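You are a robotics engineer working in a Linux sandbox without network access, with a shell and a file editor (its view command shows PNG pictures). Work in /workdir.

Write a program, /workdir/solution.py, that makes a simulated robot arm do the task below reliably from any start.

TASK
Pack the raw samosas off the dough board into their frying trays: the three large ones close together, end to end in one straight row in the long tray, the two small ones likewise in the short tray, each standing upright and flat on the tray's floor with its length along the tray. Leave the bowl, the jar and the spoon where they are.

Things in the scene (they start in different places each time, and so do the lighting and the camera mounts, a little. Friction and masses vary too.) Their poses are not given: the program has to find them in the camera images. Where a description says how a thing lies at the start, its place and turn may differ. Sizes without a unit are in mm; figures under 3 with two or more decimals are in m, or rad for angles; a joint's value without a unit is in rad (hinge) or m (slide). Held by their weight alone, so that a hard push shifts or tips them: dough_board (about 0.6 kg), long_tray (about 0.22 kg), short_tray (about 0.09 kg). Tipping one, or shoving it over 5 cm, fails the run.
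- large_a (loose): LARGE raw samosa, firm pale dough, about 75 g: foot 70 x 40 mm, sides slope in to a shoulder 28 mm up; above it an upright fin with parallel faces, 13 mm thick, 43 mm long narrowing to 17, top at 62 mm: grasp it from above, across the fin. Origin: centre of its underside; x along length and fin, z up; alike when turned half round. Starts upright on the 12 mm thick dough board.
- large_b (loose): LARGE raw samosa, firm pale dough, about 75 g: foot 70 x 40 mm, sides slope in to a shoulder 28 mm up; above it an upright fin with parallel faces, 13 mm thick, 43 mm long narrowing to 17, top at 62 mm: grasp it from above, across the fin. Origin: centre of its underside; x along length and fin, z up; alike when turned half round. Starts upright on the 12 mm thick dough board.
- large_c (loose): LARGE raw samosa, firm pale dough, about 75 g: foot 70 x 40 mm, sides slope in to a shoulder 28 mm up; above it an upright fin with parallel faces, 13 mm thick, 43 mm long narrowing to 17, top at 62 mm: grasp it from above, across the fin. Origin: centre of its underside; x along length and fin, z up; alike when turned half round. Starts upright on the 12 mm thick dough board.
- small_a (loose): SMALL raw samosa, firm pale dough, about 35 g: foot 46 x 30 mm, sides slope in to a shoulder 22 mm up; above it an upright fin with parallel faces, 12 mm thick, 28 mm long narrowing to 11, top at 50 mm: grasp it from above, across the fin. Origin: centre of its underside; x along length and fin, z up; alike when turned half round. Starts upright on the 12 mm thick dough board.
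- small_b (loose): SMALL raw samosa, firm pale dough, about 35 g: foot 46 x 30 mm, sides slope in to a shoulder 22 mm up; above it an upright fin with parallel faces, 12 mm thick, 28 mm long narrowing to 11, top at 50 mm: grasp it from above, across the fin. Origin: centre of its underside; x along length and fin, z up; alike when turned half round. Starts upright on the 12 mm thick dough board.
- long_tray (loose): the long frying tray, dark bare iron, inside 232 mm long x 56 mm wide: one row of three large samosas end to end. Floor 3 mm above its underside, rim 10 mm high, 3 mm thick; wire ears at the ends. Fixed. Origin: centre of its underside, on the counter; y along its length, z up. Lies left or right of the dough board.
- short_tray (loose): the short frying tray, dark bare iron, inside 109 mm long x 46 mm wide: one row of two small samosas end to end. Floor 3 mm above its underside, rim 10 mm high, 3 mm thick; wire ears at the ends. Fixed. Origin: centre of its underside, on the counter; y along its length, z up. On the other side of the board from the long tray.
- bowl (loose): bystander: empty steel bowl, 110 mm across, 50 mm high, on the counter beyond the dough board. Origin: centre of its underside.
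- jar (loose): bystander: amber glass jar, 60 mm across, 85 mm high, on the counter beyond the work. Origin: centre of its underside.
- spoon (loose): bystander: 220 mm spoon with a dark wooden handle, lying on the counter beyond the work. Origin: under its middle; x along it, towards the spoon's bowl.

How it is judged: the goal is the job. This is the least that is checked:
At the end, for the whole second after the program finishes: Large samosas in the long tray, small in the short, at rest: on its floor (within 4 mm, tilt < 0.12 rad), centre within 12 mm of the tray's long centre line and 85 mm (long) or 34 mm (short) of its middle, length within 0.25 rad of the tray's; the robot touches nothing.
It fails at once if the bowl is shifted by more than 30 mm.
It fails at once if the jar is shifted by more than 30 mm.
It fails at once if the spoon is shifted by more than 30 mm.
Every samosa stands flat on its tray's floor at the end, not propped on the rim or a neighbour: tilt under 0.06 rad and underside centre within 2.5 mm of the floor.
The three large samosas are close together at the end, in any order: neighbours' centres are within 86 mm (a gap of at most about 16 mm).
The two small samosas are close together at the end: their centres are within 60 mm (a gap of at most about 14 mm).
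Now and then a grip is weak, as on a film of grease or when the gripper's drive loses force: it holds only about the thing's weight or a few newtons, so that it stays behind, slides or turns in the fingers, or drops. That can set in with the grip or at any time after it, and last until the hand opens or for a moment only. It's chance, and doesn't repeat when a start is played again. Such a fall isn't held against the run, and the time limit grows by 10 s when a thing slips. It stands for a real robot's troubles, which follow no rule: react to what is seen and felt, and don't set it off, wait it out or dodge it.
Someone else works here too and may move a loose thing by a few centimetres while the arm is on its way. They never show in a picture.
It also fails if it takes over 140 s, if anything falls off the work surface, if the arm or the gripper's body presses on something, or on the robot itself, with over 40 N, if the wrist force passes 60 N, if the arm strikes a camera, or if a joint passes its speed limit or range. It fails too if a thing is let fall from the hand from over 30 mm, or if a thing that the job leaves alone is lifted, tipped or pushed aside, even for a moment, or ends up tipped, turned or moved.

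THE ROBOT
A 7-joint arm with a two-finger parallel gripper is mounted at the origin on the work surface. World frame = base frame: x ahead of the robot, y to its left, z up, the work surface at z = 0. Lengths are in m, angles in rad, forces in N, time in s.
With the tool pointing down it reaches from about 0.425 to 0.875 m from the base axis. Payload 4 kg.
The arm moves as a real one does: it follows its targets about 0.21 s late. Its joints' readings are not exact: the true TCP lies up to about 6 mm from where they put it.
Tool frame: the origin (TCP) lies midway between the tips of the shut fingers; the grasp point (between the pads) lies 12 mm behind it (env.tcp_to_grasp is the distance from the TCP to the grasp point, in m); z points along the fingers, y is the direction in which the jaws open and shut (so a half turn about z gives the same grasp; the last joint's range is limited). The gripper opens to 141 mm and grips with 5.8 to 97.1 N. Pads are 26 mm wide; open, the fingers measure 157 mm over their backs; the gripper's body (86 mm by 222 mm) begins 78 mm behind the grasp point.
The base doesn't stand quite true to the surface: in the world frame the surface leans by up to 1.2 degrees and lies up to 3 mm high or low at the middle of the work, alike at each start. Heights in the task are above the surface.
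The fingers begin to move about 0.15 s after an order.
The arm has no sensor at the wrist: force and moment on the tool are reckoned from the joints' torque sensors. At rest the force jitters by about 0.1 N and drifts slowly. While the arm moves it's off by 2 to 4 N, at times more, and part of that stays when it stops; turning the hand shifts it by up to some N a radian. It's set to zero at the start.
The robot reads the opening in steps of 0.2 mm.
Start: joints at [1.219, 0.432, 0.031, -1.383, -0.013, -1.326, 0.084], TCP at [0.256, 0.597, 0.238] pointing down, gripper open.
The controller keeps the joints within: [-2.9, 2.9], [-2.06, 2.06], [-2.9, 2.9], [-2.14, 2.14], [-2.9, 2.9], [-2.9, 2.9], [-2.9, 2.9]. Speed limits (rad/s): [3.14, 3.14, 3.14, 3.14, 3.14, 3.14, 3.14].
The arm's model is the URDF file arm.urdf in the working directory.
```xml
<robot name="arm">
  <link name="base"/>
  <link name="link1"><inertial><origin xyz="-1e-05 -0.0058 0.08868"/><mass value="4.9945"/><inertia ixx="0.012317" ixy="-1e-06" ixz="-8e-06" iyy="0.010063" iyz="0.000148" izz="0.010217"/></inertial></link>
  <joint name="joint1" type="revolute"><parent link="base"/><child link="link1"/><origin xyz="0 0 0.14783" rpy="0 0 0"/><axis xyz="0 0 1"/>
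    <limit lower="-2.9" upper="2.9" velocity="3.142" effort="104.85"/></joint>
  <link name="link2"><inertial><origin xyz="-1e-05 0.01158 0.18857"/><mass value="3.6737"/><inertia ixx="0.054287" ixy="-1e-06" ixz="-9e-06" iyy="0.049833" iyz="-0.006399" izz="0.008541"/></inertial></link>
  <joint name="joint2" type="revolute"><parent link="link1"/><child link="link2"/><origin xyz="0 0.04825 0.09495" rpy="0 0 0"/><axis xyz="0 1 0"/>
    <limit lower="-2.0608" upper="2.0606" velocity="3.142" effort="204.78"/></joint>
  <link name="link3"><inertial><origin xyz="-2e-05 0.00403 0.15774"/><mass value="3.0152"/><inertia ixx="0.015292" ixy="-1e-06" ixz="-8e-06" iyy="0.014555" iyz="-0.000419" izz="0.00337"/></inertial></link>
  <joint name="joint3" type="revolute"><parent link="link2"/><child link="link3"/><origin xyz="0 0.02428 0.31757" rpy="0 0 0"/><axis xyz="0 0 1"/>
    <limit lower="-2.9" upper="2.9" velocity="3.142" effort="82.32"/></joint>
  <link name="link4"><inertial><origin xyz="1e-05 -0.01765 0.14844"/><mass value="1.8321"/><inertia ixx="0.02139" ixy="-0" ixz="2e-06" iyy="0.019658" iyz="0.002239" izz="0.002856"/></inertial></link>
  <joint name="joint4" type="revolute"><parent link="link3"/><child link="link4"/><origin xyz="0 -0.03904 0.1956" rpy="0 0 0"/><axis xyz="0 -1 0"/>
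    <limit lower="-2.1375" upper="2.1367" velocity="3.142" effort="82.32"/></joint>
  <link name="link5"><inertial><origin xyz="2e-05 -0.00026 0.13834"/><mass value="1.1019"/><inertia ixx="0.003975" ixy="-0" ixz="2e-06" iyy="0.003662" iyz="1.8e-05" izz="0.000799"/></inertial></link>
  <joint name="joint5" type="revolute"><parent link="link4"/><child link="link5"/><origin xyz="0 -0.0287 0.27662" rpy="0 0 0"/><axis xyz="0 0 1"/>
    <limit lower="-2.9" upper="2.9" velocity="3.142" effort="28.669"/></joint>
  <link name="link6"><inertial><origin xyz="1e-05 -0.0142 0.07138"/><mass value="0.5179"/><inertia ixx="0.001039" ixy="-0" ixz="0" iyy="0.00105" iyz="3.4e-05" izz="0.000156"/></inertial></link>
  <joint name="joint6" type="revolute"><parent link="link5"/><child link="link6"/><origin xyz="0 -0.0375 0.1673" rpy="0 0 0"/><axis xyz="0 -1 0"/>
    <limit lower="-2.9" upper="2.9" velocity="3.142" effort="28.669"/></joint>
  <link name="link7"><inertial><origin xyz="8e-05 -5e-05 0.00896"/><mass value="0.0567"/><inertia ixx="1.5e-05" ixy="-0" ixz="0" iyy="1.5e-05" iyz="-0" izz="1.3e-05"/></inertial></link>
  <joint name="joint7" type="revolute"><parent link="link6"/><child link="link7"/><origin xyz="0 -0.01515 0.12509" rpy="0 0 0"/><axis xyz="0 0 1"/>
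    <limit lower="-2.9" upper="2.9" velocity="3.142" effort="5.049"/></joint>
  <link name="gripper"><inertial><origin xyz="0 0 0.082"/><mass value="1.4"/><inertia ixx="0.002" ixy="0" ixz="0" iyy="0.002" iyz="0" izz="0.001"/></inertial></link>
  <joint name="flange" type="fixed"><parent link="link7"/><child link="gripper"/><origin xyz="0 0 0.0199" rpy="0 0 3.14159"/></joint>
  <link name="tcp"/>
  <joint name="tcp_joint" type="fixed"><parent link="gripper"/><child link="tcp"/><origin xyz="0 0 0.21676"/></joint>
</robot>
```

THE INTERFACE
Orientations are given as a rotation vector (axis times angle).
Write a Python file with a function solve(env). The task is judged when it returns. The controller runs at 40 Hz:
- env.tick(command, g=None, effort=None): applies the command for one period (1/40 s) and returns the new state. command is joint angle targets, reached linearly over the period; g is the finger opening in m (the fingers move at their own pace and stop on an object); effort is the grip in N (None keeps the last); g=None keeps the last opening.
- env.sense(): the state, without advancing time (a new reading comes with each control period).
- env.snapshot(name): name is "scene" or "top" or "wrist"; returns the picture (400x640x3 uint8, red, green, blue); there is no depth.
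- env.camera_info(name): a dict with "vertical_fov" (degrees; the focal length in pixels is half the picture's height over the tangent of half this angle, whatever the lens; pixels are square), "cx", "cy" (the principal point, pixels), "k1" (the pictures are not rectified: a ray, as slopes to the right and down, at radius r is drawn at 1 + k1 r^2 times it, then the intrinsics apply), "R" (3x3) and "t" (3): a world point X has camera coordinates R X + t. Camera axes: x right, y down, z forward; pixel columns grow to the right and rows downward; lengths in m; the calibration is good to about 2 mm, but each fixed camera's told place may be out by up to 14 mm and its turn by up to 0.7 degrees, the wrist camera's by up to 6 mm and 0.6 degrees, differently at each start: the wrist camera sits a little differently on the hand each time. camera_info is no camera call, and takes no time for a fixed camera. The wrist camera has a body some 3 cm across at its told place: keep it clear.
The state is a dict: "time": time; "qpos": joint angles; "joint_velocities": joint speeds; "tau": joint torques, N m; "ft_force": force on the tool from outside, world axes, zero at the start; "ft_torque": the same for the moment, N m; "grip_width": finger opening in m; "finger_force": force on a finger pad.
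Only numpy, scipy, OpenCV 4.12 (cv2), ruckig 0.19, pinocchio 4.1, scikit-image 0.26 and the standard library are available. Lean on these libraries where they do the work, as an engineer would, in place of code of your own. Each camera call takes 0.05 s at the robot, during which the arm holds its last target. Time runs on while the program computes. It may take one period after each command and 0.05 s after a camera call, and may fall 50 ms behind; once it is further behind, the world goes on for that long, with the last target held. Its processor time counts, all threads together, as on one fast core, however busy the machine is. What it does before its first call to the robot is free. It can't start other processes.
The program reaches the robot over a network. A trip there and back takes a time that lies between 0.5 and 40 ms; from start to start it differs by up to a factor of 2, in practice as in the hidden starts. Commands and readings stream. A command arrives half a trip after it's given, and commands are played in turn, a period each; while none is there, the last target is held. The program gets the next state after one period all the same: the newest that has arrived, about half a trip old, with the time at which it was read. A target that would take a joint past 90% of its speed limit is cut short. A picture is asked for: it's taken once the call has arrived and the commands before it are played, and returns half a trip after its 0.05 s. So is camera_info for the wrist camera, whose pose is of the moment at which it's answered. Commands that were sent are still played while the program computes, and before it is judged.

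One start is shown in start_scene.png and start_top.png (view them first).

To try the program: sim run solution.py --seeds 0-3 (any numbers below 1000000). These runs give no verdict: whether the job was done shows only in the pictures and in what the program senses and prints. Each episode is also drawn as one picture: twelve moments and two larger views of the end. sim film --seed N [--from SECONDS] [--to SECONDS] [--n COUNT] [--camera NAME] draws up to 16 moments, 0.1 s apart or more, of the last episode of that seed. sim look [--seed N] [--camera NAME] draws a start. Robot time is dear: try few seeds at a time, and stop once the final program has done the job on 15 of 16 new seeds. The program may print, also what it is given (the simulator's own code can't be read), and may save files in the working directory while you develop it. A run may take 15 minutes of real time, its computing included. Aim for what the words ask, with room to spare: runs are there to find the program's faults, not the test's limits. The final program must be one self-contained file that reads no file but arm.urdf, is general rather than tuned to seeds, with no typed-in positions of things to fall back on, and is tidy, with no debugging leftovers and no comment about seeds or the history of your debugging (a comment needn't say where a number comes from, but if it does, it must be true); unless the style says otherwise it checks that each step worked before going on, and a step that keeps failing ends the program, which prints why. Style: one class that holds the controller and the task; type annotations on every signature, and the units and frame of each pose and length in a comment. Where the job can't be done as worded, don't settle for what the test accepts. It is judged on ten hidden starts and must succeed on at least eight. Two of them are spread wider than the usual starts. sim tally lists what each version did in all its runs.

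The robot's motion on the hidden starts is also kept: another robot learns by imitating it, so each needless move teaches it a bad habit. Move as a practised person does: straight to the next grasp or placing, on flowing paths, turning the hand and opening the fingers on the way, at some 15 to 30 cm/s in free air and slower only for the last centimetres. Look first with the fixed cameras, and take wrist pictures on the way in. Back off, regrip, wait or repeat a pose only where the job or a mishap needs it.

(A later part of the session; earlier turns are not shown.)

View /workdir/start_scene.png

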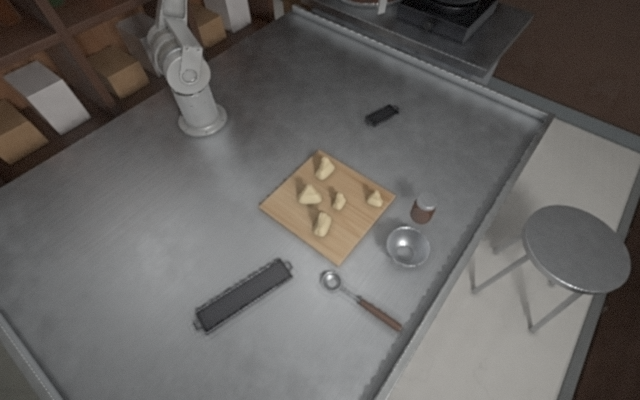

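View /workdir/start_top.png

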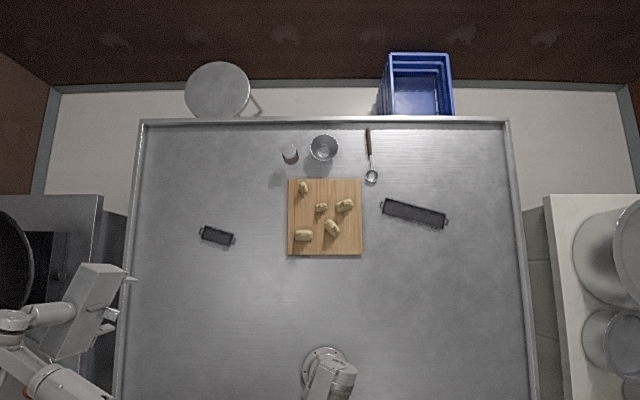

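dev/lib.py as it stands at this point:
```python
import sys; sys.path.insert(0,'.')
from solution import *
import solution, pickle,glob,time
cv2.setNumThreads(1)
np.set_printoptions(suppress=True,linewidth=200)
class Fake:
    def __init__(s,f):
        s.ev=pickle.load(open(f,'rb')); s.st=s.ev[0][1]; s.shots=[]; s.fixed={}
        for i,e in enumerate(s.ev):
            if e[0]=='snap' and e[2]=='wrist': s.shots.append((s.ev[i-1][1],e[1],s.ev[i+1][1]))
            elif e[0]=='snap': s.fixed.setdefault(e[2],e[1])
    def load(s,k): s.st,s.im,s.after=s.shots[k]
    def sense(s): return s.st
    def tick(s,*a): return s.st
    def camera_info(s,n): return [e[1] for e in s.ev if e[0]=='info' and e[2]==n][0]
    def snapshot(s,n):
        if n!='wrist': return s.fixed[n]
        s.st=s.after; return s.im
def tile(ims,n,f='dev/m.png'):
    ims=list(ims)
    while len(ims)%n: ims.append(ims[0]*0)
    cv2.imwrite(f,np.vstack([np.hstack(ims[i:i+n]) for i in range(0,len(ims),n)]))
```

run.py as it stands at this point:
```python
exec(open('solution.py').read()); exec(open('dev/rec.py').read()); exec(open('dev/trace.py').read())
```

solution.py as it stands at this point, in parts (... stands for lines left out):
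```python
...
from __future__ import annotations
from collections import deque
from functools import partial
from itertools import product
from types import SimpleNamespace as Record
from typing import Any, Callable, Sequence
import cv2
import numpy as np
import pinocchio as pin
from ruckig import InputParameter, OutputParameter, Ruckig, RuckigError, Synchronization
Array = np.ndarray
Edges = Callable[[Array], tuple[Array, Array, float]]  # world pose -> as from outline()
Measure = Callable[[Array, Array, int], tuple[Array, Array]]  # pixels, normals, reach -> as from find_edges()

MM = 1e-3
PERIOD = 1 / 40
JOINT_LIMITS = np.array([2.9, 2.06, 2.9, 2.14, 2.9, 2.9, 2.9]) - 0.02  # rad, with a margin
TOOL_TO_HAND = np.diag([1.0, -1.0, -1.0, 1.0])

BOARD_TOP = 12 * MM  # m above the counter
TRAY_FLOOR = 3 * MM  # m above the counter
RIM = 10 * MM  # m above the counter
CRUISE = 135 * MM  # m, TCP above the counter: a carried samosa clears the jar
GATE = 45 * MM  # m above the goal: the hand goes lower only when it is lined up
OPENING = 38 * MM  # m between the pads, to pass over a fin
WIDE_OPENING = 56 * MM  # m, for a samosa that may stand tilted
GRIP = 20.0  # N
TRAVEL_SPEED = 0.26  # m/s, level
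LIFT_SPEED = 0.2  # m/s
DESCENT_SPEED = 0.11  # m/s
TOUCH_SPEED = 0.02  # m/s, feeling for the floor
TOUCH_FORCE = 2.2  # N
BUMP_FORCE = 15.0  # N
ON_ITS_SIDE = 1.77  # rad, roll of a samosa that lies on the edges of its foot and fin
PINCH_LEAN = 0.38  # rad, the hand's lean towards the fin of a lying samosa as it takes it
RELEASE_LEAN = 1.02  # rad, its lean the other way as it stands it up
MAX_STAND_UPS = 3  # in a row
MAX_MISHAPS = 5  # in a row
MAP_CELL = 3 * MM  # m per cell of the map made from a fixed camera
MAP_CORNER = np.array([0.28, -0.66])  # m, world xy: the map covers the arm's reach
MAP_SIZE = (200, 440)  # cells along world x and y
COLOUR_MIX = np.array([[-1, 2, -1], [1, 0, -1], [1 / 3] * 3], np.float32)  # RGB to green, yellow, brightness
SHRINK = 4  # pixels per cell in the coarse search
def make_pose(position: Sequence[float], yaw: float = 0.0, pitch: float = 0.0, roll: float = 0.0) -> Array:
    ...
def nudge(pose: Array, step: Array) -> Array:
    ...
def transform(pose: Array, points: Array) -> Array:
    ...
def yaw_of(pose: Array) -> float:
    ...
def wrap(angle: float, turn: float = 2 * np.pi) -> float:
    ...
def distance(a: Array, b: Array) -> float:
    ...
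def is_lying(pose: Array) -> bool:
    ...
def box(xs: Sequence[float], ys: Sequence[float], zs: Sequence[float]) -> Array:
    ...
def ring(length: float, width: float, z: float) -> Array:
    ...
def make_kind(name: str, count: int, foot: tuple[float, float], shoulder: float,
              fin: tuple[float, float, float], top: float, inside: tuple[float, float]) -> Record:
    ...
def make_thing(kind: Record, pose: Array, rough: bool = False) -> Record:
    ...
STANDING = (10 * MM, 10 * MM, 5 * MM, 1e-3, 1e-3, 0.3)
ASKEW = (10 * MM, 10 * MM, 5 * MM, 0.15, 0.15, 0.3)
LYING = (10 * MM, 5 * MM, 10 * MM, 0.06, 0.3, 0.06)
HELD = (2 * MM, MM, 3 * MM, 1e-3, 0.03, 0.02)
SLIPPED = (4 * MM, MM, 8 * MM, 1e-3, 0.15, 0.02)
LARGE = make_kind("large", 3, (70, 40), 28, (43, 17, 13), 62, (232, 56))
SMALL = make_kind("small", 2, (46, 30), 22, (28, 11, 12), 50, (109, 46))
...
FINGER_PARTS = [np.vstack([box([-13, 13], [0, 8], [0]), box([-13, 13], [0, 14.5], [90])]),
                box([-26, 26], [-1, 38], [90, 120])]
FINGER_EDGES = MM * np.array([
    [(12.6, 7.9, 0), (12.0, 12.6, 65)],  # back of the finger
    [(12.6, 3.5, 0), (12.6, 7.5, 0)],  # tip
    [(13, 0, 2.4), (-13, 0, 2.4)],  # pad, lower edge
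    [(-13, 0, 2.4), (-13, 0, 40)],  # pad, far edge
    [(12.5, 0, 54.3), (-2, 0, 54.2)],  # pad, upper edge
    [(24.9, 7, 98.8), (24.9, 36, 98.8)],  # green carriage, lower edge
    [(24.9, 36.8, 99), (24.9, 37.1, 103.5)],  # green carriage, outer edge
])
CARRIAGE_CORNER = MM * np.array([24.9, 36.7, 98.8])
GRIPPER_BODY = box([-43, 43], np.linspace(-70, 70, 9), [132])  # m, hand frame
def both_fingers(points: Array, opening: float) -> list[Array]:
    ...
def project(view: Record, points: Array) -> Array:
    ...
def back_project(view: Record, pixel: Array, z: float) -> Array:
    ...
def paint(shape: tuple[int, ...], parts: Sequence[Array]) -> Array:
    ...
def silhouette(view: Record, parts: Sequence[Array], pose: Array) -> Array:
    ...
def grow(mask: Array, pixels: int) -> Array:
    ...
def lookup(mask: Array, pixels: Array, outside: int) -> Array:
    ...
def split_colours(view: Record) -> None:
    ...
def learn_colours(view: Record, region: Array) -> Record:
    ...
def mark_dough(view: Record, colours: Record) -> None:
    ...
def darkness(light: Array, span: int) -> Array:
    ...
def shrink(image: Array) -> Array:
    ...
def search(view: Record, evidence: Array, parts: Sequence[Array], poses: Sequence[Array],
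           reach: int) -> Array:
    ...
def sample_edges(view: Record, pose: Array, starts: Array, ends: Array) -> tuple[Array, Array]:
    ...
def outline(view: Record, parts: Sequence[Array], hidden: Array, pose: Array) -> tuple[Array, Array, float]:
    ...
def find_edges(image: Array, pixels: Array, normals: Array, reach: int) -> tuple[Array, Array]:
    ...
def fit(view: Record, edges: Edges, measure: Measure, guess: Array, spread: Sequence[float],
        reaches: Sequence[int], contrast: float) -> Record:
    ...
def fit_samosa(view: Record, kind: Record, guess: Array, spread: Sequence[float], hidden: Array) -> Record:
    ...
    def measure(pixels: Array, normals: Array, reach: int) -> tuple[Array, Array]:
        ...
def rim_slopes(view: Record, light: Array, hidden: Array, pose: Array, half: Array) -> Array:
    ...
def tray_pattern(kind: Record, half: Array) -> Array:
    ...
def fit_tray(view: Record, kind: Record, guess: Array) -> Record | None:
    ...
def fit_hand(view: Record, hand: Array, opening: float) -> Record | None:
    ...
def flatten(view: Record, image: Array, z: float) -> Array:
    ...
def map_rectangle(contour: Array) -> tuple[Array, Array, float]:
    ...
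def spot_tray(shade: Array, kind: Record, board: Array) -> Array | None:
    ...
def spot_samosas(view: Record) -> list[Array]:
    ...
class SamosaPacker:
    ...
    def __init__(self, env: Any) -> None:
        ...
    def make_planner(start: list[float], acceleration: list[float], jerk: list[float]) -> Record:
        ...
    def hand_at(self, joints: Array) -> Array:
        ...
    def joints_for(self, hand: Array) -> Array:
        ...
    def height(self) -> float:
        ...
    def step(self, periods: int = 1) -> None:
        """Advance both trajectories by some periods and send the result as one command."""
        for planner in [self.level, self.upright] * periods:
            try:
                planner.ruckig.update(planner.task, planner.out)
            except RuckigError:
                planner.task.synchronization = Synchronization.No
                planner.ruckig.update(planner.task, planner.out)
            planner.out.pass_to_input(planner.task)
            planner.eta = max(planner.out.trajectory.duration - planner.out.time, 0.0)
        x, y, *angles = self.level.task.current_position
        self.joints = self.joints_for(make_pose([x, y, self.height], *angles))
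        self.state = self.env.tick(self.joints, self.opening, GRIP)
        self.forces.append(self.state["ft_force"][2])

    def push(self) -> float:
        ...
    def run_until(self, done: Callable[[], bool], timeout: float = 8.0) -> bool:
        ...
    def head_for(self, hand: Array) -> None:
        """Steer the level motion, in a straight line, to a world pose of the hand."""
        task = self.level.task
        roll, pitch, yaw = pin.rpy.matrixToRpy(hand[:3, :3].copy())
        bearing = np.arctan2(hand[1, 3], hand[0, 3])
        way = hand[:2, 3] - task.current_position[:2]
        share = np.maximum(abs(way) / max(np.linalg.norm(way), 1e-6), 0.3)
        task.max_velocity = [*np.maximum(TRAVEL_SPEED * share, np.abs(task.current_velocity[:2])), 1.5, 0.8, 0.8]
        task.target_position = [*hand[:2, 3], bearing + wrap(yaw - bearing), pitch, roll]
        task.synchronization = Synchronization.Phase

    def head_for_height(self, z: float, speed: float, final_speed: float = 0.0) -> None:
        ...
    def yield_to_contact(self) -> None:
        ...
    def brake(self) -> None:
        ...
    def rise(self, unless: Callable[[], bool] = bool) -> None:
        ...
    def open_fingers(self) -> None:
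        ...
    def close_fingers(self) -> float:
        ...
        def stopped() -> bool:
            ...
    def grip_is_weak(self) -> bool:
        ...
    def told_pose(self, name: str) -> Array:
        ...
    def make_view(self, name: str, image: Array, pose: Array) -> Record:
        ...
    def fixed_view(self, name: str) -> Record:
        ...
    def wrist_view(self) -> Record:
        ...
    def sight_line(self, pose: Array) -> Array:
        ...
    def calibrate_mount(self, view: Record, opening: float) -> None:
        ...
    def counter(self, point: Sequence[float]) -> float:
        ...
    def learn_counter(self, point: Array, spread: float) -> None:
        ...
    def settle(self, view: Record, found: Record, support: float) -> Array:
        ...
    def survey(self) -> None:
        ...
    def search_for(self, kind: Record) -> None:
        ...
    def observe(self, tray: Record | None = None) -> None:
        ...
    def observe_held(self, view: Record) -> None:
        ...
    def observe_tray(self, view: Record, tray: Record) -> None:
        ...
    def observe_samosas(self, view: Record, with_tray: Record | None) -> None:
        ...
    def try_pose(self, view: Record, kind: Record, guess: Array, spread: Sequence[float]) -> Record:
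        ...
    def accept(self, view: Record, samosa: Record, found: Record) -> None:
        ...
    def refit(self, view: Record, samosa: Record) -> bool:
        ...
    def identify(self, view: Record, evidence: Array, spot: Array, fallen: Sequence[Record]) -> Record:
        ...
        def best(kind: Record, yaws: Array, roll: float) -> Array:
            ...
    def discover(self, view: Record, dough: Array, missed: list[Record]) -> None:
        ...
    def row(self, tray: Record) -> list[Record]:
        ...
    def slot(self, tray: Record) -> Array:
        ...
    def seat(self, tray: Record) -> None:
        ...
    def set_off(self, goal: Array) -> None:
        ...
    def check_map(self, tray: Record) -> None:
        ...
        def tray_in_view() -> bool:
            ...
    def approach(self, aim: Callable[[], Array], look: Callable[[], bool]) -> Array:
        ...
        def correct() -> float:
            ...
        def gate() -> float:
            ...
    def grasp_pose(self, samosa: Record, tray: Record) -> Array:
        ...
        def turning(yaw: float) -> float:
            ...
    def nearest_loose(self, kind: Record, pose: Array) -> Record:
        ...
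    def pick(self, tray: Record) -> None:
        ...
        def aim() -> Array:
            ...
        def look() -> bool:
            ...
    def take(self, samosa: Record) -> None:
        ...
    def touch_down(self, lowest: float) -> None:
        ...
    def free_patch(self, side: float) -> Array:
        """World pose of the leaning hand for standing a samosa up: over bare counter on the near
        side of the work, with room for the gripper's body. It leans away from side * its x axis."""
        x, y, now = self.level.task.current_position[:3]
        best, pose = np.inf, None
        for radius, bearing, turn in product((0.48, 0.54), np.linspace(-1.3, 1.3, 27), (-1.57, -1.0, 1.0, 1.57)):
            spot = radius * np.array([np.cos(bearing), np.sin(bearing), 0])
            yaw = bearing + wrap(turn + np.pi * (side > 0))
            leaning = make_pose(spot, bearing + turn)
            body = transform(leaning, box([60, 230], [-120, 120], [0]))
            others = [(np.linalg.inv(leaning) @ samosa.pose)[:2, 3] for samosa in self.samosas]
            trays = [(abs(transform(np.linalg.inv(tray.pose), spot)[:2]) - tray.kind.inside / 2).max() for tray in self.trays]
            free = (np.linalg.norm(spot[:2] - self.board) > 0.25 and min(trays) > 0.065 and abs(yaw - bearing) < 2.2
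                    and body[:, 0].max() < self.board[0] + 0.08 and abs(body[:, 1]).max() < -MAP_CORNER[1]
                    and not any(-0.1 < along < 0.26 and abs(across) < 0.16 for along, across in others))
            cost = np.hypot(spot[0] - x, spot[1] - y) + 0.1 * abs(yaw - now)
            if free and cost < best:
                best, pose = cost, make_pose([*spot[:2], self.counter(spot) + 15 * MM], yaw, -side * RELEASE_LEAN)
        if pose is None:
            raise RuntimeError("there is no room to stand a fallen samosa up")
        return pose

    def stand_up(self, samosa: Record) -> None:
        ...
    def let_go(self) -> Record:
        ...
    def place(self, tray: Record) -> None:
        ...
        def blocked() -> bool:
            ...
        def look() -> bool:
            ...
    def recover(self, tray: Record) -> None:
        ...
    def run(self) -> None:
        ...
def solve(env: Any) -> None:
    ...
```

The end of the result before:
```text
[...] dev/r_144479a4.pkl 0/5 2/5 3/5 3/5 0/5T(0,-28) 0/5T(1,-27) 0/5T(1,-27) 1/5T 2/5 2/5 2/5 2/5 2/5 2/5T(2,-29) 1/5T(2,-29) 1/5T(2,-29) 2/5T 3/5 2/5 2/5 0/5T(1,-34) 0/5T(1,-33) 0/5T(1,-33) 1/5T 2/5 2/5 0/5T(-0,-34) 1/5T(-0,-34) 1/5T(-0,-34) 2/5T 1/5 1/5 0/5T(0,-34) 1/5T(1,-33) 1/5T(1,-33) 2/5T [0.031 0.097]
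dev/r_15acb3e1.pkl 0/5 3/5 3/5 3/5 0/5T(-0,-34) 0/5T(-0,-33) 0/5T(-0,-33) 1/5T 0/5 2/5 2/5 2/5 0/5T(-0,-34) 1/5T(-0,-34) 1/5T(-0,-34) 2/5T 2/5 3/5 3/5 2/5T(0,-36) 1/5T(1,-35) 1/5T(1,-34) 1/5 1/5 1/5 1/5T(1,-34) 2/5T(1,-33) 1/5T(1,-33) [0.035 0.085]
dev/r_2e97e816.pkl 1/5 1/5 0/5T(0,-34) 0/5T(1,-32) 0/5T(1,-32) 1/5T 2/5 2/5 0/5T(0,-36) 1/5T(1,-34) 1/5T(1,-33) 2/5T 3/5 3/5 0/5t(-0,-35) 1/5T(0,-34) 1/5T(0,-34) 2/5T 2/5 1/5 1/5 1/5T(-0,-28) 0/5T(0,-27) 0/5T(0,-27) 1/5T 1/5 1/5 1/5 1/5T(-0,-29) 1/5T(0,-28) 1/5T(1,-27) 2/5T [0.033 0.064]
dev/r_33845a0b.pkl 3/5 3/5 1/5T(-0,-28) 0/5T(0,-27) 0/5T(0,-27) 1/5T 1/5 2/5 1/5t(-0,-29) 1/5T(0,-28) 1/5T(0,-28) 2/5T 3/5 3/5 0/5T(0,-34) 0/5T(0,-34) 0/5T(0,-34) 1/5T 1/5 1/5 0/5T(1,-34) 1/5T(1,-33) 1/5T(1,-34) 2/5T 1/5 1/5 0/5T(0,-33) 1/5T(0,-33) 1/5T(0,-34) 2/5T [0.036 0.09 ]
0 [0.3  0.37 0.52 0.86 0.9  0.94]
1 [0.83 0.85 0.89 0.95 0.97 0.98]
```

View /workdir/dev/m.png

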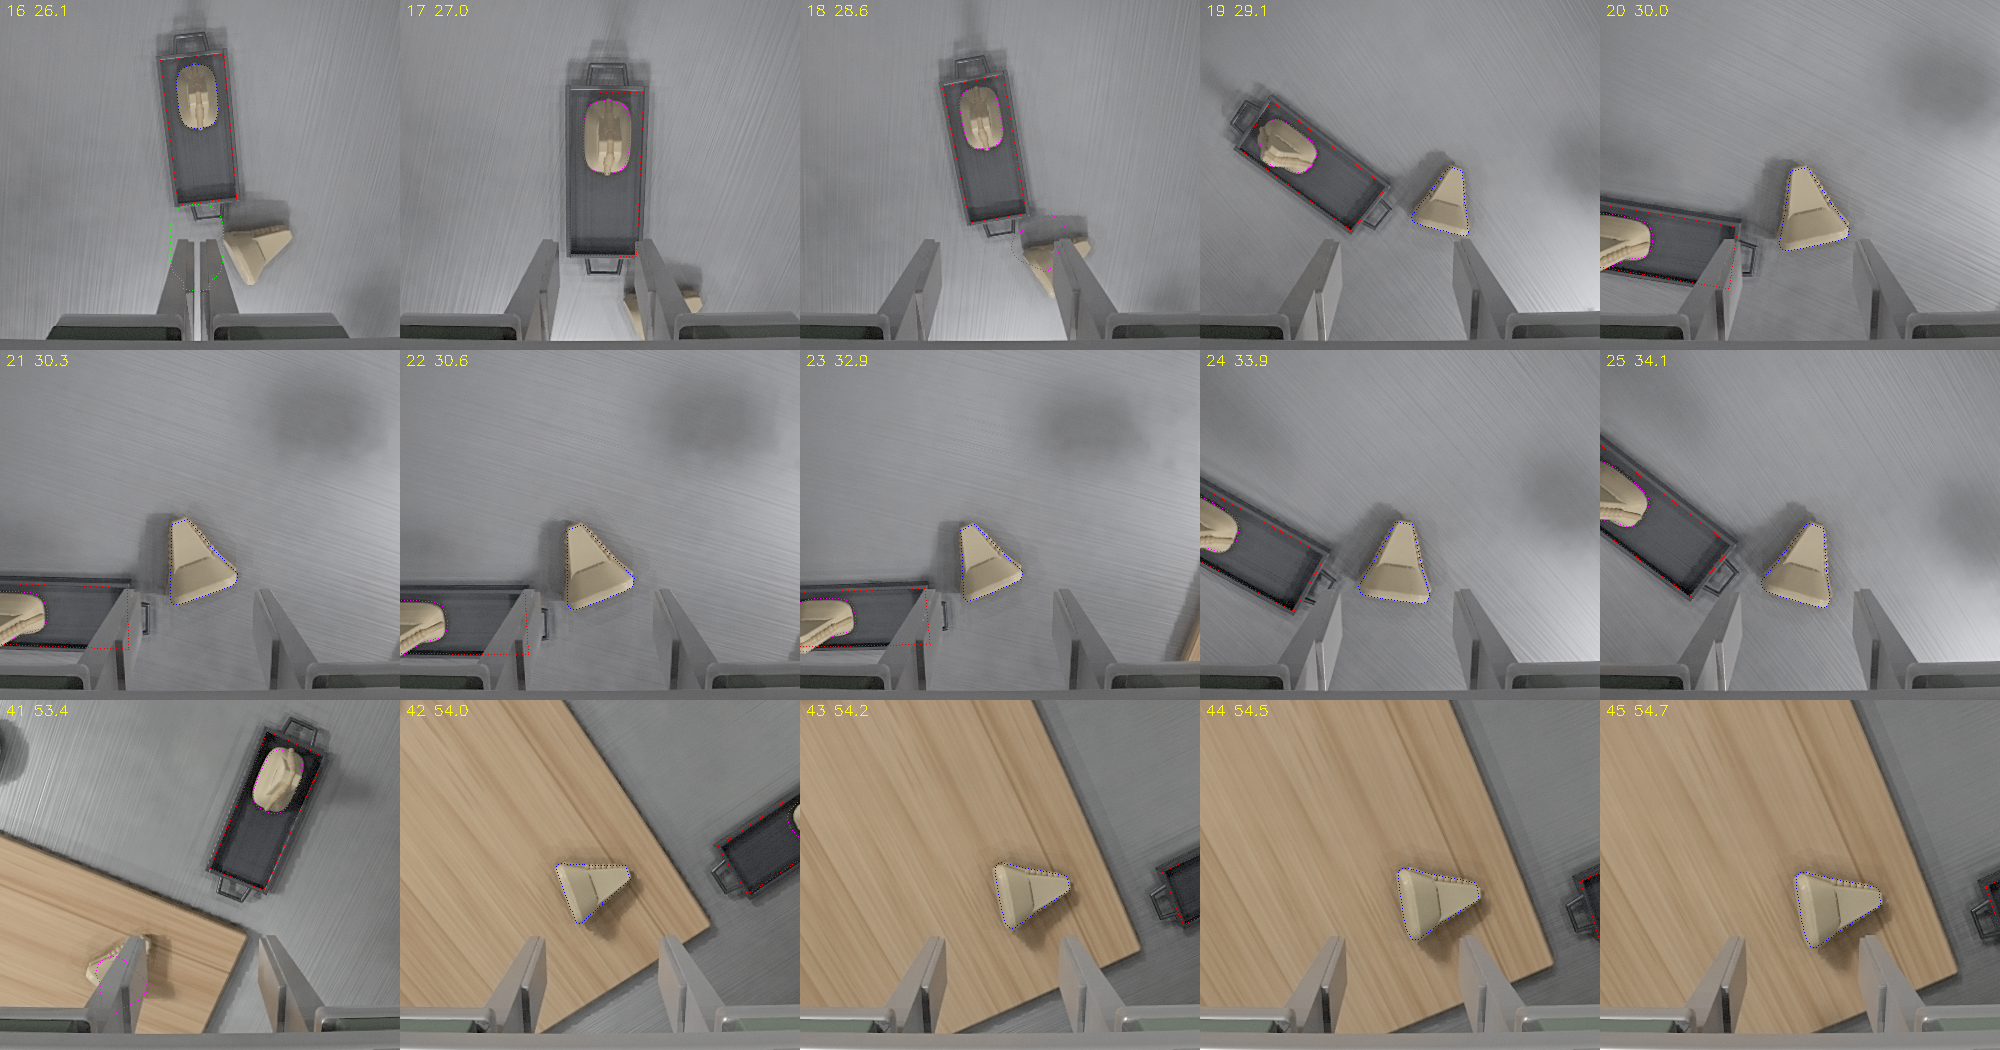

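```bash
cd /workdir; cat > dev/kin.py <<'E'
from lib import *
rng=np.random.default_rng(0); fs=sorted(glob.glob('dev/r_*')); W=[]
for n in range(60):
    e=Fake(fs[n%len(fs)]); P=SamosaPacker(e); P.survey(); Q=[]; err=[]; st=dict(e.st); 
    def tick(q,g,ef):
        st.update(qpos=q.copy(),time=st['time']+.025,grip_width=max(g,kind.length),ft_force=np.zeros(3)); Q.append(q.copy())
        x,y,*a=P.level.task.current_position; d=np.linalg.inv(make_pose([x,y,P.height],*a))@P.hand_at(q); err.append([np.linalg.norm(d[:3,3]),np.linalg.norm(pin.log3(d[:3,:3]))]); return dict(st)
    e.tick=tick; s=P.samosas[rng.integers(5)]; kind=s.kind; tr=P.trays[kind is SMALL]
    for o in P.samosas:
        if o is not s and rng.random()<.4: o.pose=P.trays[o.kind is SMALL].pose@make_pose([rng.uniform(-1,1)*(.075 if o.kind is LARGE else .025),0,0])
    u=rng.random(); p=s.pose[:3,3]*u+tr.pose[:3,3]*(1-u); p[2]=.02; s.pose=make_pose(p,rng.uniform(-3.14,3.14),roll=ON_ITS_SIDE)
    g=P.approach(lambda:P.grasp_pose(s,tr),lambda:True); P.touch_down(g[2,3]); P.close_fingers=lambda:kind.length; k=len(Q)
    try:
        P.stand_up(s); t=P.samosas[-1]; P.approach(lambda:P.grasp_pose(t,tr),lambda:True)
    except RuntimeError as x: print(n,x,[t.pose[:2,3].round(2) for t in P.trays]); continue
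    Q=np.array(Q); v=abs(np.diff(Q,axis=0)).max(0)*40; W.append(np.r_[abs(Q).max(0),v.max(),np.max(err,0),(len(Q)-k)/40,abs(Q[:,5]).min()])
    if v.max()>2.4 or np.max(err,0)[1]>.05: print(n,W[-1].round(2),v.round(1),p.round(2),t.pose[:2,3].round(2))
print(np.max(W,0).round(3),np.min(W,0)[-1])
E
python3 dev/kin.py
```

```text
1 [1.22 0.85 0.03 2.04 0.88 1.5  2.55 3.31 0.   0.   8.   0.67] [0.9 0.8 0.  0.8 1.8 1.3 3.3] [ 0.6  -0.24  0.02] [ 0.44 -0.31]
2 [1.32 0.93 0.03 2.12 0.49 1.76 1.03 1.09 0.   0.25 7.95 0.65] [0.8 0.5 0.  0.7 0.8 0.9 1.1] [0.44 0.16 0.02] [0.29 0.38]
8 [1.22 0.85 0.03 2.04 0.91 1.5  2.55 3.14 0.   0.   8.   0.68] [0.8 0.8 0.  0.8 1.8 1.2 3.1] [ 0.57 -0.23  0.02] [ 0.44 -0.31]
10 [1.22 0.8  0.03 2.12 0.87 1.43 2.84 2.69 0.   0.2  8.   0.76] [0.9 0.8 0.  0.8 1.3 1.  2.7] [0.51 0.01 0.02] [0.42 0.24]
11 [1.26 0.96 0.03 2.12 0.95 1.7  2.75 3.12 0.   0.07 8.   0.66] [0.7 0.8 0.  1.2 1.8 1.3 3.1] [0.61 0.32 0.02] [0.41 0.35]
12 [1.22 0.8  0.03 2.12 0.84 1.5  1.03 0.95 0.   0.26 7.95 0.63] [0.6 0.5 0.  0.7 1.  0.8 0.7] [0.45 0.2  0.02] [0.26 0.4 ]
15 [1.22 1.01 0.03 2.12 0.59 1.86 0.82 1.07 0.   0.19 8.   0.5 ] [0.5 0.6 0.  0.8 0.8 1.  1.1] [0.49 0.22 0.02] [0.34 0.42]
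17 [1.22 0.8  0.03 2.12 0.87 1.43 2.84 2.69 0.   0.2  7.95 0.76] [1.1 0.8 0.  0.8 1.1 1.  2.7] [ 0.57 -0.17  0.02] [0.42 0.24]
18 [1.22 0.8  0.03 2.12 0.9  1.48 2.64 3.11 0.   0.05 7.95 0.71] [0.9 0.8 0.  0.7 1.6 1.2 3.1] [ 0.57 -0.21  0.02] [ 0.39 -0.28]
19 [1.52 0.8  0.03 2.12 0.87 1.54 2.84 2.88 0.   0.2  7.95 0.72] [0.8 0.8 0.  1.  1.6 1.1 2.9] [0.51 0.31 0.02] [0.29 0.38]
20 [1.22 1.01 0.03 2.12 0.59 1.88 0.68 1.16 0.   0.18 7.95 0.46] [0.5 0.6 0.  0.8 0.8 1.  1.2] [0.5  0.21 0.02] [0.25 0.48]
22 [1.22 0.8  0.03 2.12 0.9  1.48 2.64 3.11 0.   0.05 7.95 0.71] [0.9 0.8 0.  0.7 1.6 1.2 3.1] [ 0.54 -0.08  0.02] [ 0.42 -0.24]
23 [1.52 0.8  0.03 2.12 0.87 1.44 2.84 2.69 0.   0.2  8.   0.76] [1.  0.8 0.  0.8 1.1 1.  2.7] [0.64 0.07 0.02] [0.29 0.38]
24 [1.22 0.85 0.03 2.04 0.91 1.5  2.55 3.14 0.   0.   8.   0.68] [0.8 0.8 0.  0.8 1.8 1.2 3.1] [ 0.51 -0.25  0.02] [ 0.41 -0.35]
25 [1.46 0.8  0.03 2.12 0.9  1.48 2.64 3.18 0.   0.05 7.95 0.69] [1.  0.8 0.  0.8 1.7 1.2 3.2] [ 0.43 -0.35  0.02] [ 0.29 -0.38]
26 [1.36 0.88 0.03 2.12 0.95 1.57 2.75 3.12 0.   0.07 8.   0.66] [0.6 0.8 0.  1.  1.8 1.2 3.1] [0.56 0.39 0.02] [0.37 0.39]
27 [1.36 0.8  0.03 2.12 0.9  1.48 2.64 3.11 0.   0.05 8.   0.71] [1.1 0.8 0.  0.7 1.6 1.2 3.1] [0.61 0.02 0.02] [ 0.33 -0.35]
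28 [1.22 0.85 0.03 2.04 0.91 1.59 2.55 3.14 0.   0.   7.95 0.68] [0.8 0.8 0.  1.  1.8 1.2 3.1] [ 0.57 -0.24  0.02] [ 0.44 -0.31]
29 [1.22 0.84 0.03 2.12 0.87 1.56 2.84 2.69 0.   0.2  7.95 0.76] [0.7 0.8 0.  1.  1.1 1.  2.7] [ 0.59 -0.28  0.02] [ 0.43 -0.22]
31 [1.41 0.8  0.03 2.12 0.86 1.45 2.84 2.86 0.   0.2  7.95 0.76] [0.7 0.8 0.  0.8 1.4 1.  2.9] [0.44 0.29 0.02] [0.33 0.35]
34 [1.22 0.89 0.03 2.04 0.91 1.64 2.55 3.14 0.   0.   8.   0.68] [0.8 0.8 0.  1.1 1.8 1.2 3.1] [ 0.61 -0.25  0.02] [ 0.44 -0.31]
35 [1.22 0.93 0.03 2.02 0.63 1.78 2.68 2.58 0.   0.   7.95 0.85] [0.9 0.8 0.  0.8 1.2 1.2 2.6] [0.54 0.01 0.02] [ 0.42 -0.24]
36 [1.22 0.93 0.03 2.12 0.57 1.76 1.17 1.24 0.   0.09 7.95 0.45] [0.7 0.6 0.  0.7 0.8 0.9 1.2] [ 0.51 -0.16  0.02] [ 0.31 -0.37]
38 [1.22 0.8  0.03 2.12 0.9  1.48 2.64 3.11 0.   0.05 7.95 0.71] [0.9 0.8 0.  0.7 1.6 1.2 3.1] [0.54 0.12 0.02] [0.34 0.34]
39 [1.22 0.93 0.03 2.12 0.63 1.78 2.68 2.63 0.   0.03 7.95 0.79] [0.8 0.8 0.  0.9 1.2 1.2 2.6] [ 0.47 -0.06  0.02] [ 0.42 -0.24]
40 [1.22 0.86 0.03 2.04 0.91 1.59 2.55 3.14 0.   0.   7.95 0.68] [0.8 0.8 0.  1.  1.8 1.2 3.1] [ 0.58 -0.27  0.02] [ 0.41 -0.35]
41 [1.22 0.93 0.03 2.12 0.56 1.8  1.93 1.37 0.   0.14 7.95 0.77] [1.  0.6 0.  0.7 1.1 0.9 1.4] [0.47 0.06 0.02] [ 0.42 -0.24]
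43 [1.22 0.8  0.03 2.12 0.87 1.43 2.84 2.69 0.   0.2  8.   0.76] [0.7 0.8 0.  0.8 1.1 1.  2.7] [ 0.48 -0.18  0.02] [ 0.3  -0.37]
45 [1.22 0.8  0.03 2.12 0.84 1.52 1.67 1.08 0.   0.23 7.95 0.77] [0.5 0.5 0.  0.7 1.1 0.8 1. ] [0.45 0.11 0.02] [0.3  0.37]
46 [1.32 0.93 0.03 2.12 0.6  1.76 1.75 1.28 0.   0.05 7.95 0.67] [0.9 0.6 0.  0.7 1.  0.9 1.3] [0.44 0.17 0.02] [0.3  0.38]
47 [1.22 0.8  0.03 2.12 0.82 1.48 0.86 0.86 0.   0.14 7.95 0.34] [0.8 0.5 0.  0.6 0.9 0.8 0.9] [ 0.49 -0.29  0.02] [ 0.14 -0.46]
49 [1.62 0.8  0.03 2.12 0.87 1.53 2.84 2.69 0.   0.2  8.12 0.76] [1.1 0.8 0.  1.1 1.2 1.  2.7] [0.62 0.04 0.02] [0.25 0.41]
50 [1.22 0.85 0.03 2.04 0.91 1.52 2.55 3.14 0.   0.   7.95 0.68] [0.8 0.8 0.  0.8 1.8 1.2 3.1] [ 0.55 -0.24  0.02] [ 0.44 -0.31]
51 [1.51 0.8  0.03 2.12 0.88 1.43 2.84 3.39 0.   0.21 8.   0.64] [1.1 0.8 0.  0.9 1.4 1.2 3.4] [0.5  0.28 0.02] [0.29 0.38]
52 [1.29 0.93 0.03 2.11 0.62 1.74 2.84 2.57 0.   0.   8.   0.84] [1.  0.8 0.  0.9 1.2 1.1 2.6] [ 0.55 -0.01  0.02] [0.33 0.35]
55 [1.22 0.84 0.03 2.12 0.88 1.59 2.64 3.27 0.   0.05 7.95 0.71] [0.9 0.9 0.  1.1 1.6 1.2 3.3] [ 0.62 -0.12  0.02] [ 0.42 -0.24]
56 [1.22 0.93 0.03 2.02 0.63 1.78 2.68 2.58 0.   0.   8.   0.84] [0.7 0.8 0.  0.8 1.2 1.2 2.6] [ 0.6  -0.24  0.02] [ 0.42 -0.24]
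57 [1.22 0.93 0.03 2.12 0.56 1.8  0.63 1.18 0.01 0.29 7.95 0.58] [0.6 0.6 0.  0.7 0.7 0.9 1.2] [0.47 0.15 0.02] [0.3  0.37]
58 [1.31 0.93 0.03 2.02 0.64 1.78 2.68 2.55 0.   0.   7.95 0.85] [0.8 0.8 0.  0.8 1.2 1.1 2.6] [ 0.53 -0.23  0.02] [ 0.3  -0.38]
59 [1.22 0.8  0.03 2.12 0.9  1.48 2.64 3.11 0.   0.05 7.95 0.71] [0.9 0.8 0.  0.7 1.6 1.2 3.1] [ 0.49 -0.14  0.02] [ 0.39 -0.28]
[1.621 1.007 0.034 2.12  0.948 1.877 2.842 3.393 0.013 0.286 8.125 0.896] 0.3312389970649656
```

```bash
cd /workdir; python3 - <<'E'
s=open('solution.py').read()
def rep(a,b):
    global s
    assert a in s,a
    s=s.replace(a,b)
rep('''        task.max_velocity = [*np.maximum(TRAVEL_SPEED * share, np.abs(task.current_velocity[:2])), 1.5, 0.8, 0.8]
''','''        leaning = max(abs(pitch), abs(task.current_position[3])) > 0.5
        limits = [*TRAVEL_SPEED * share, 0.7 if leaning else 1.5, 0.7, 0.7]
        task.max_velocity = np.maximum(limits, np.abs(task.current_velocity)).tolist()
''')
rep('''        self.joints = self.joints_for(make_pose([x, y, self.height], *angles))
''','''        move = self.joints_for(make_pose([x, y, self.height], *angles)) - self.joints
        self.joints = self.joints + np.clip(move, -JOINT_SPEED * PERIOD, JOINT_SPEED * PERIOD)
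''')
rep("TOOL_TO_HAND =","JOINT_SPEED = 2.6  # rad/s, the most that is commanded\nTOOL_TO_HAND =")
rep("product((0.48, 0.54),","product((0.5, 0.55),")
rep("+ 0.1 * abs(yaw - now)\n","+ 0.1 * abs(yaw - now) - 0.5 * abs(turn)\n")
open('solution.py','w').write(s)
E
python3 dev/kin.py | tail -22
cat > topple.py <<'E'
exec(open('solution.py').read()); exec(open('dev/rec.py').read()); exec(open('dev/trace.py').read())
_T=SamosaPacker
class SamosaPacker(_T):
    done=set()
    def place(s,tray):
        if tray.kind.name not in s.done and len(s.row(tray))==1:
            s.done.add(tray.kind.name); x,y,yaw=s.level.task.current_position[:3]; s.run_until(lambda:s.upright.eta<.1)
            s.head_for(make_pose([x,y,0],yaw,0,.95)); s.step(); s.run_until(lambda:s.level.eta==0); s.run_until(lambda:False,.3)
            s.let_go().dropped=True; s.open_fingers(); s.run_until(lambda:False,.5); raise InterruptedError('toppled by the test')
        super().place(tray)
    def take(s,x):
        super().take(x)
        if is_lying(x.pose): print('  pinch',round(s.state['time'],1),round(s.state['grip_width']*1e3,1),(s.held.pose[:3,3]*1e3).round(1))
def solve(env):
    e=Rec(env)
    try: _solve(e)
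    except Exception: print(traceback.format_exc())
    finally: e.save('d')
E
sim run topple.py --seeds 0,8
```

```text
2 [1.48 0.81 0.03 2.12 0.84 1.48 1.03 0.96 0.   0.25 8.78 0.65] [0.8 0.5 0.  0.7 0.7 0.7 1. ] [0.44 0.16 0.02] [0.3  0.39]
10 [1.22 0.81 0.03 2.12 0.89 1.44 2.81 2.03 0.   0.16 8.88 0.71] [0.8 0.6 0.  0.7 1.1 0.8 2. ] [0.51 0.01 0.02] [0.43 0.25]
12 [1.35 0.81 0.03 2.12 0.85 1.53 1.02 0.84 0.   0.26 8.72 0.63] [0.5 0.4 0.  0.7 0.8 0.7 0.7] [0.45 0.2  0.02] [0.14 0.48]
15 [1.22 0.81 0.03 2.12 0.85 1.53 0.86 0.82 0.   0.19 8.85 0.5 ] [0.5 0.4 0.  0.7 0.7 0.8 0.6] [0.49 0.22 0.02] [0.28 0.42]
19 [1.49 0.81 0.03 2.12 0.89 1.54 2.81 2.5  0.   0.16 8.82 0.71] [0.7 0.7 0.  0.8 1.4 1.  2.5] [0.51 0.31 0.02] [0.3 0.4]
20 [1.25 0.81 0.03 2.12 0.85 1.54 0.75 0.86 0.   0.18 8.82 0.46] [0.5 0.4 0.  0.6 0.6 0.9 0.6] [0.5  0.21 0.02] [0.19 0.46]
23 [1.49 0.81 0.03 2.12 0.89 1.44 2.81 1.63 0.   0.16 8.88 0.71] [0.9 0.5 0.  0.7 0.9 0.7 1.6] [0.64 0.07 0.02] [0.3 0.4]
25 [1.54 0.81 0.03 2.12 0.9  1.48 2.61 2.42 0.   0.   9.   0.66] [0.8 0.6 0.  0.7 1.3 0.9 2.4] [ 0.43 -0.35  0.02] [ 0.26 -0.43]
31 [1.49 0.81 0.03 2.12 0.89 1.45 2.81 2.24 0.   0.16 8.82 0.71] [0.7 0.6 0.  0.7 1.3 0.9 2.2] [0.44 0.29 0.02] [0.3 0.4]
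36 [ 1.22  0.81  0.03  2.12  0.85  1.54  1.17  1.57  0.    0.09 10.05  0.45] [0.7 0.4 0.  0.6 0.8 0.7 1.6] [ 0.51 -0.16  0.02] [ 0.44 -0.25]
41 [1.22 0.81 0.03 2.12 0.85 1.52 1.93 0.93 0.   0.14 8.68 0.77] [0.9 0.4 0.  0.7 0.9 0.7 0.9] [0.47 0.06 0.02] [ 0.43 -0.25]
45 [1.22 0.81 0.03 2.12 0.85 1.52 1.67 0.96 0.   0.23 8.62 0.77] [0.9 0.4 0.  0.7 1.  0.7 0.9] [0.45 0.11 0.02] [ 0.43 -0.24]
46 [1.48 0.81 0.03 2.12 0.84 1.49 1.75 1.28 0.   0.05 8.78 0.67] [0.8 0.5 0.  0.7 0.9 0.7 1.3] [0.44 0.17 0.02] [0.3 0.4]
47 [1.22 0.81 0.03 2.12 0.84 1.5  0.86 0.77 0.   0.14 8.82 0.34] [0.8 0.4 0.  0.6 0.6 0.7 0.7] [ 0.49 -0.29  0.02] [ 0.14 -0.48]
49 [1.59 0.81 0.03 2.12 0.89 1.54 2.81 1.9  0.   0.16 8.88 0.71] [1.1 0.7 0.  1.  1.1 1.  1.9] [0.62 0.04 0.02] [0.26 0.43]
51 [1.49 0.81 0.03 2.12 0.92 1.44 2.81 1.91 0.   0.19 9.82 0.62] [0.6 0.5 0.  0.6 0.9 0.8 1.9] [0.5  0.28 0.02] [0.3 0.4]
52 [1.22 0.81 0.03 2.12 0.89 1.44 2.81 1.63 0.   0.16 8.88 0.71] [0.6 0.5 0.  0.5 0.9 0.7 1.6] [ 0.55 -0.01  0.02] [ 0.39 -0.32]
57 [1.22 0.81 0.03 2.12 0.85 1.53 0.75 0.85 0.01 0.29 8.85 0.58] [0.6 0.4 0.  0.7 0.6 0.8 0.6] [0.47 0.15 0.02] [0.31 0.38]
[ 1.593  0.962  0.034  2.12   0.937  1.705  2.808  2.499  0.013  0.286 10.05   0.905] 0.3312389970649656
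seed 0: ran (65.18 s, 0.05 s of it while the program computed)
  peaks (forces smoothed over 0.04 s; joint_speed as a share of its limit): {'wrist_N': 20.41, 'joint_speed': 0.82}
  printed:
      touch t7.3 push 3.1 foot-floor 3.7 held [  0.2   0.1 -26.7] plane [-0.0003 -0.0038 -0.0011] ff 20
    14.8 s: toppled by the test
      touch t21.8 push 3.9 foot-floor 1.7 held [  0.4   0.1 -26.8] plane [-0.0018 -0.0074  0.0046] ff 20
      touch t29.8 push 4.1 foot-floor 2.9 held [  1.3  -0.  -31.5] plane [-0.0017 -0.0101  0.0048] ff 20
    37.4 s: toppled by the test
      touch t45.7 push 3.5 foot-floor 1.7 held [  1.2  -0.1 -32.3] plane [-0.0016 -0.0109  0.0041] ff 20
    46.4 s: a large samosa is missing
    51.8 s: the wrist camera could not make out the goal
    54.9 s: the wrist camera could not make out the goal
    57.9 s: the wrist camera could not make out the goal
    60.9 s: the wrist camera could not make out the goal
    63.8 s: the wrist camera could not make out the goal
       small [[25.6, -0.6, 0.019], [-25.9, -1.6, 0.006]]
       large [[75.8, 0.4, 0.011], [-2.2, 1.2, -0.003]]
       mount 3 [ 88.    7.  196.1]
    Stopped: the wrist camera could not make out the goal, after 6 tries
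    log dev/d_96375f89.pkl
seed 8: ran (67.33 s, 0.09 s of it while the program computed)
  peaks (forces smoothed over 0.04 s; joint_speed as a share of its limit): {'wrist_N': 15.27, 'joint_speed': 0.75}; upsets: ['long_tray was moved 16 mm at 38.8 s']
  printed:
      touch t7.4 push 3.4 foot-floor 2.5 held [  0.5   0.1 -27. ] plane [-0.0006 -0.0034 -0.0005] ff 20
    14.6 s: toppled by the test
      pinch 19.7 44.3 [-4.9 -0.   6.4]
      touch t32.9 push 3.3 foot-floor 1.0 held [  0.6   0.1 -27.1] plane [-0.001  -0.0063  0.0064] ff 20
      touch t41.1 push 4.5 foot-floor 1.3 held [ -0.5  -0.3 -33.8] plane [-0.0012 -0.0084  0.0075] ff 20
    49.0 s: toppled by the test
      touch t56.5 push 4.0 foot-floor 1.7 held [ -0.1  -0.1 -33. ] plane [-0.0014 -0.0106  0.0071] ff 20
      touch t64.8 push 4.4 foot-floor 1.1 held [  0.8  -0.3 -33.6] plane [-0.0014 -0.0113  0.0068] ff 20
       small [[25.7, -0.4, 0.02], [-26.1, -1.0, 0.011]]
       large [[77.5, 0.6, -0.004], [4.0, 0.3, -0.004], [-72.3, 1.3, -0.016]]
       mount 3 [ 85.9   2.2 196.8]
    All five samosas are packed.
    log dev/d_33845a0b.pkl
seed 0 drawn, picture: /workdir/pics/film_23_0.png
seed 8 drawn, picture: /workdir/pics/film_23_8.png
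2 run
```

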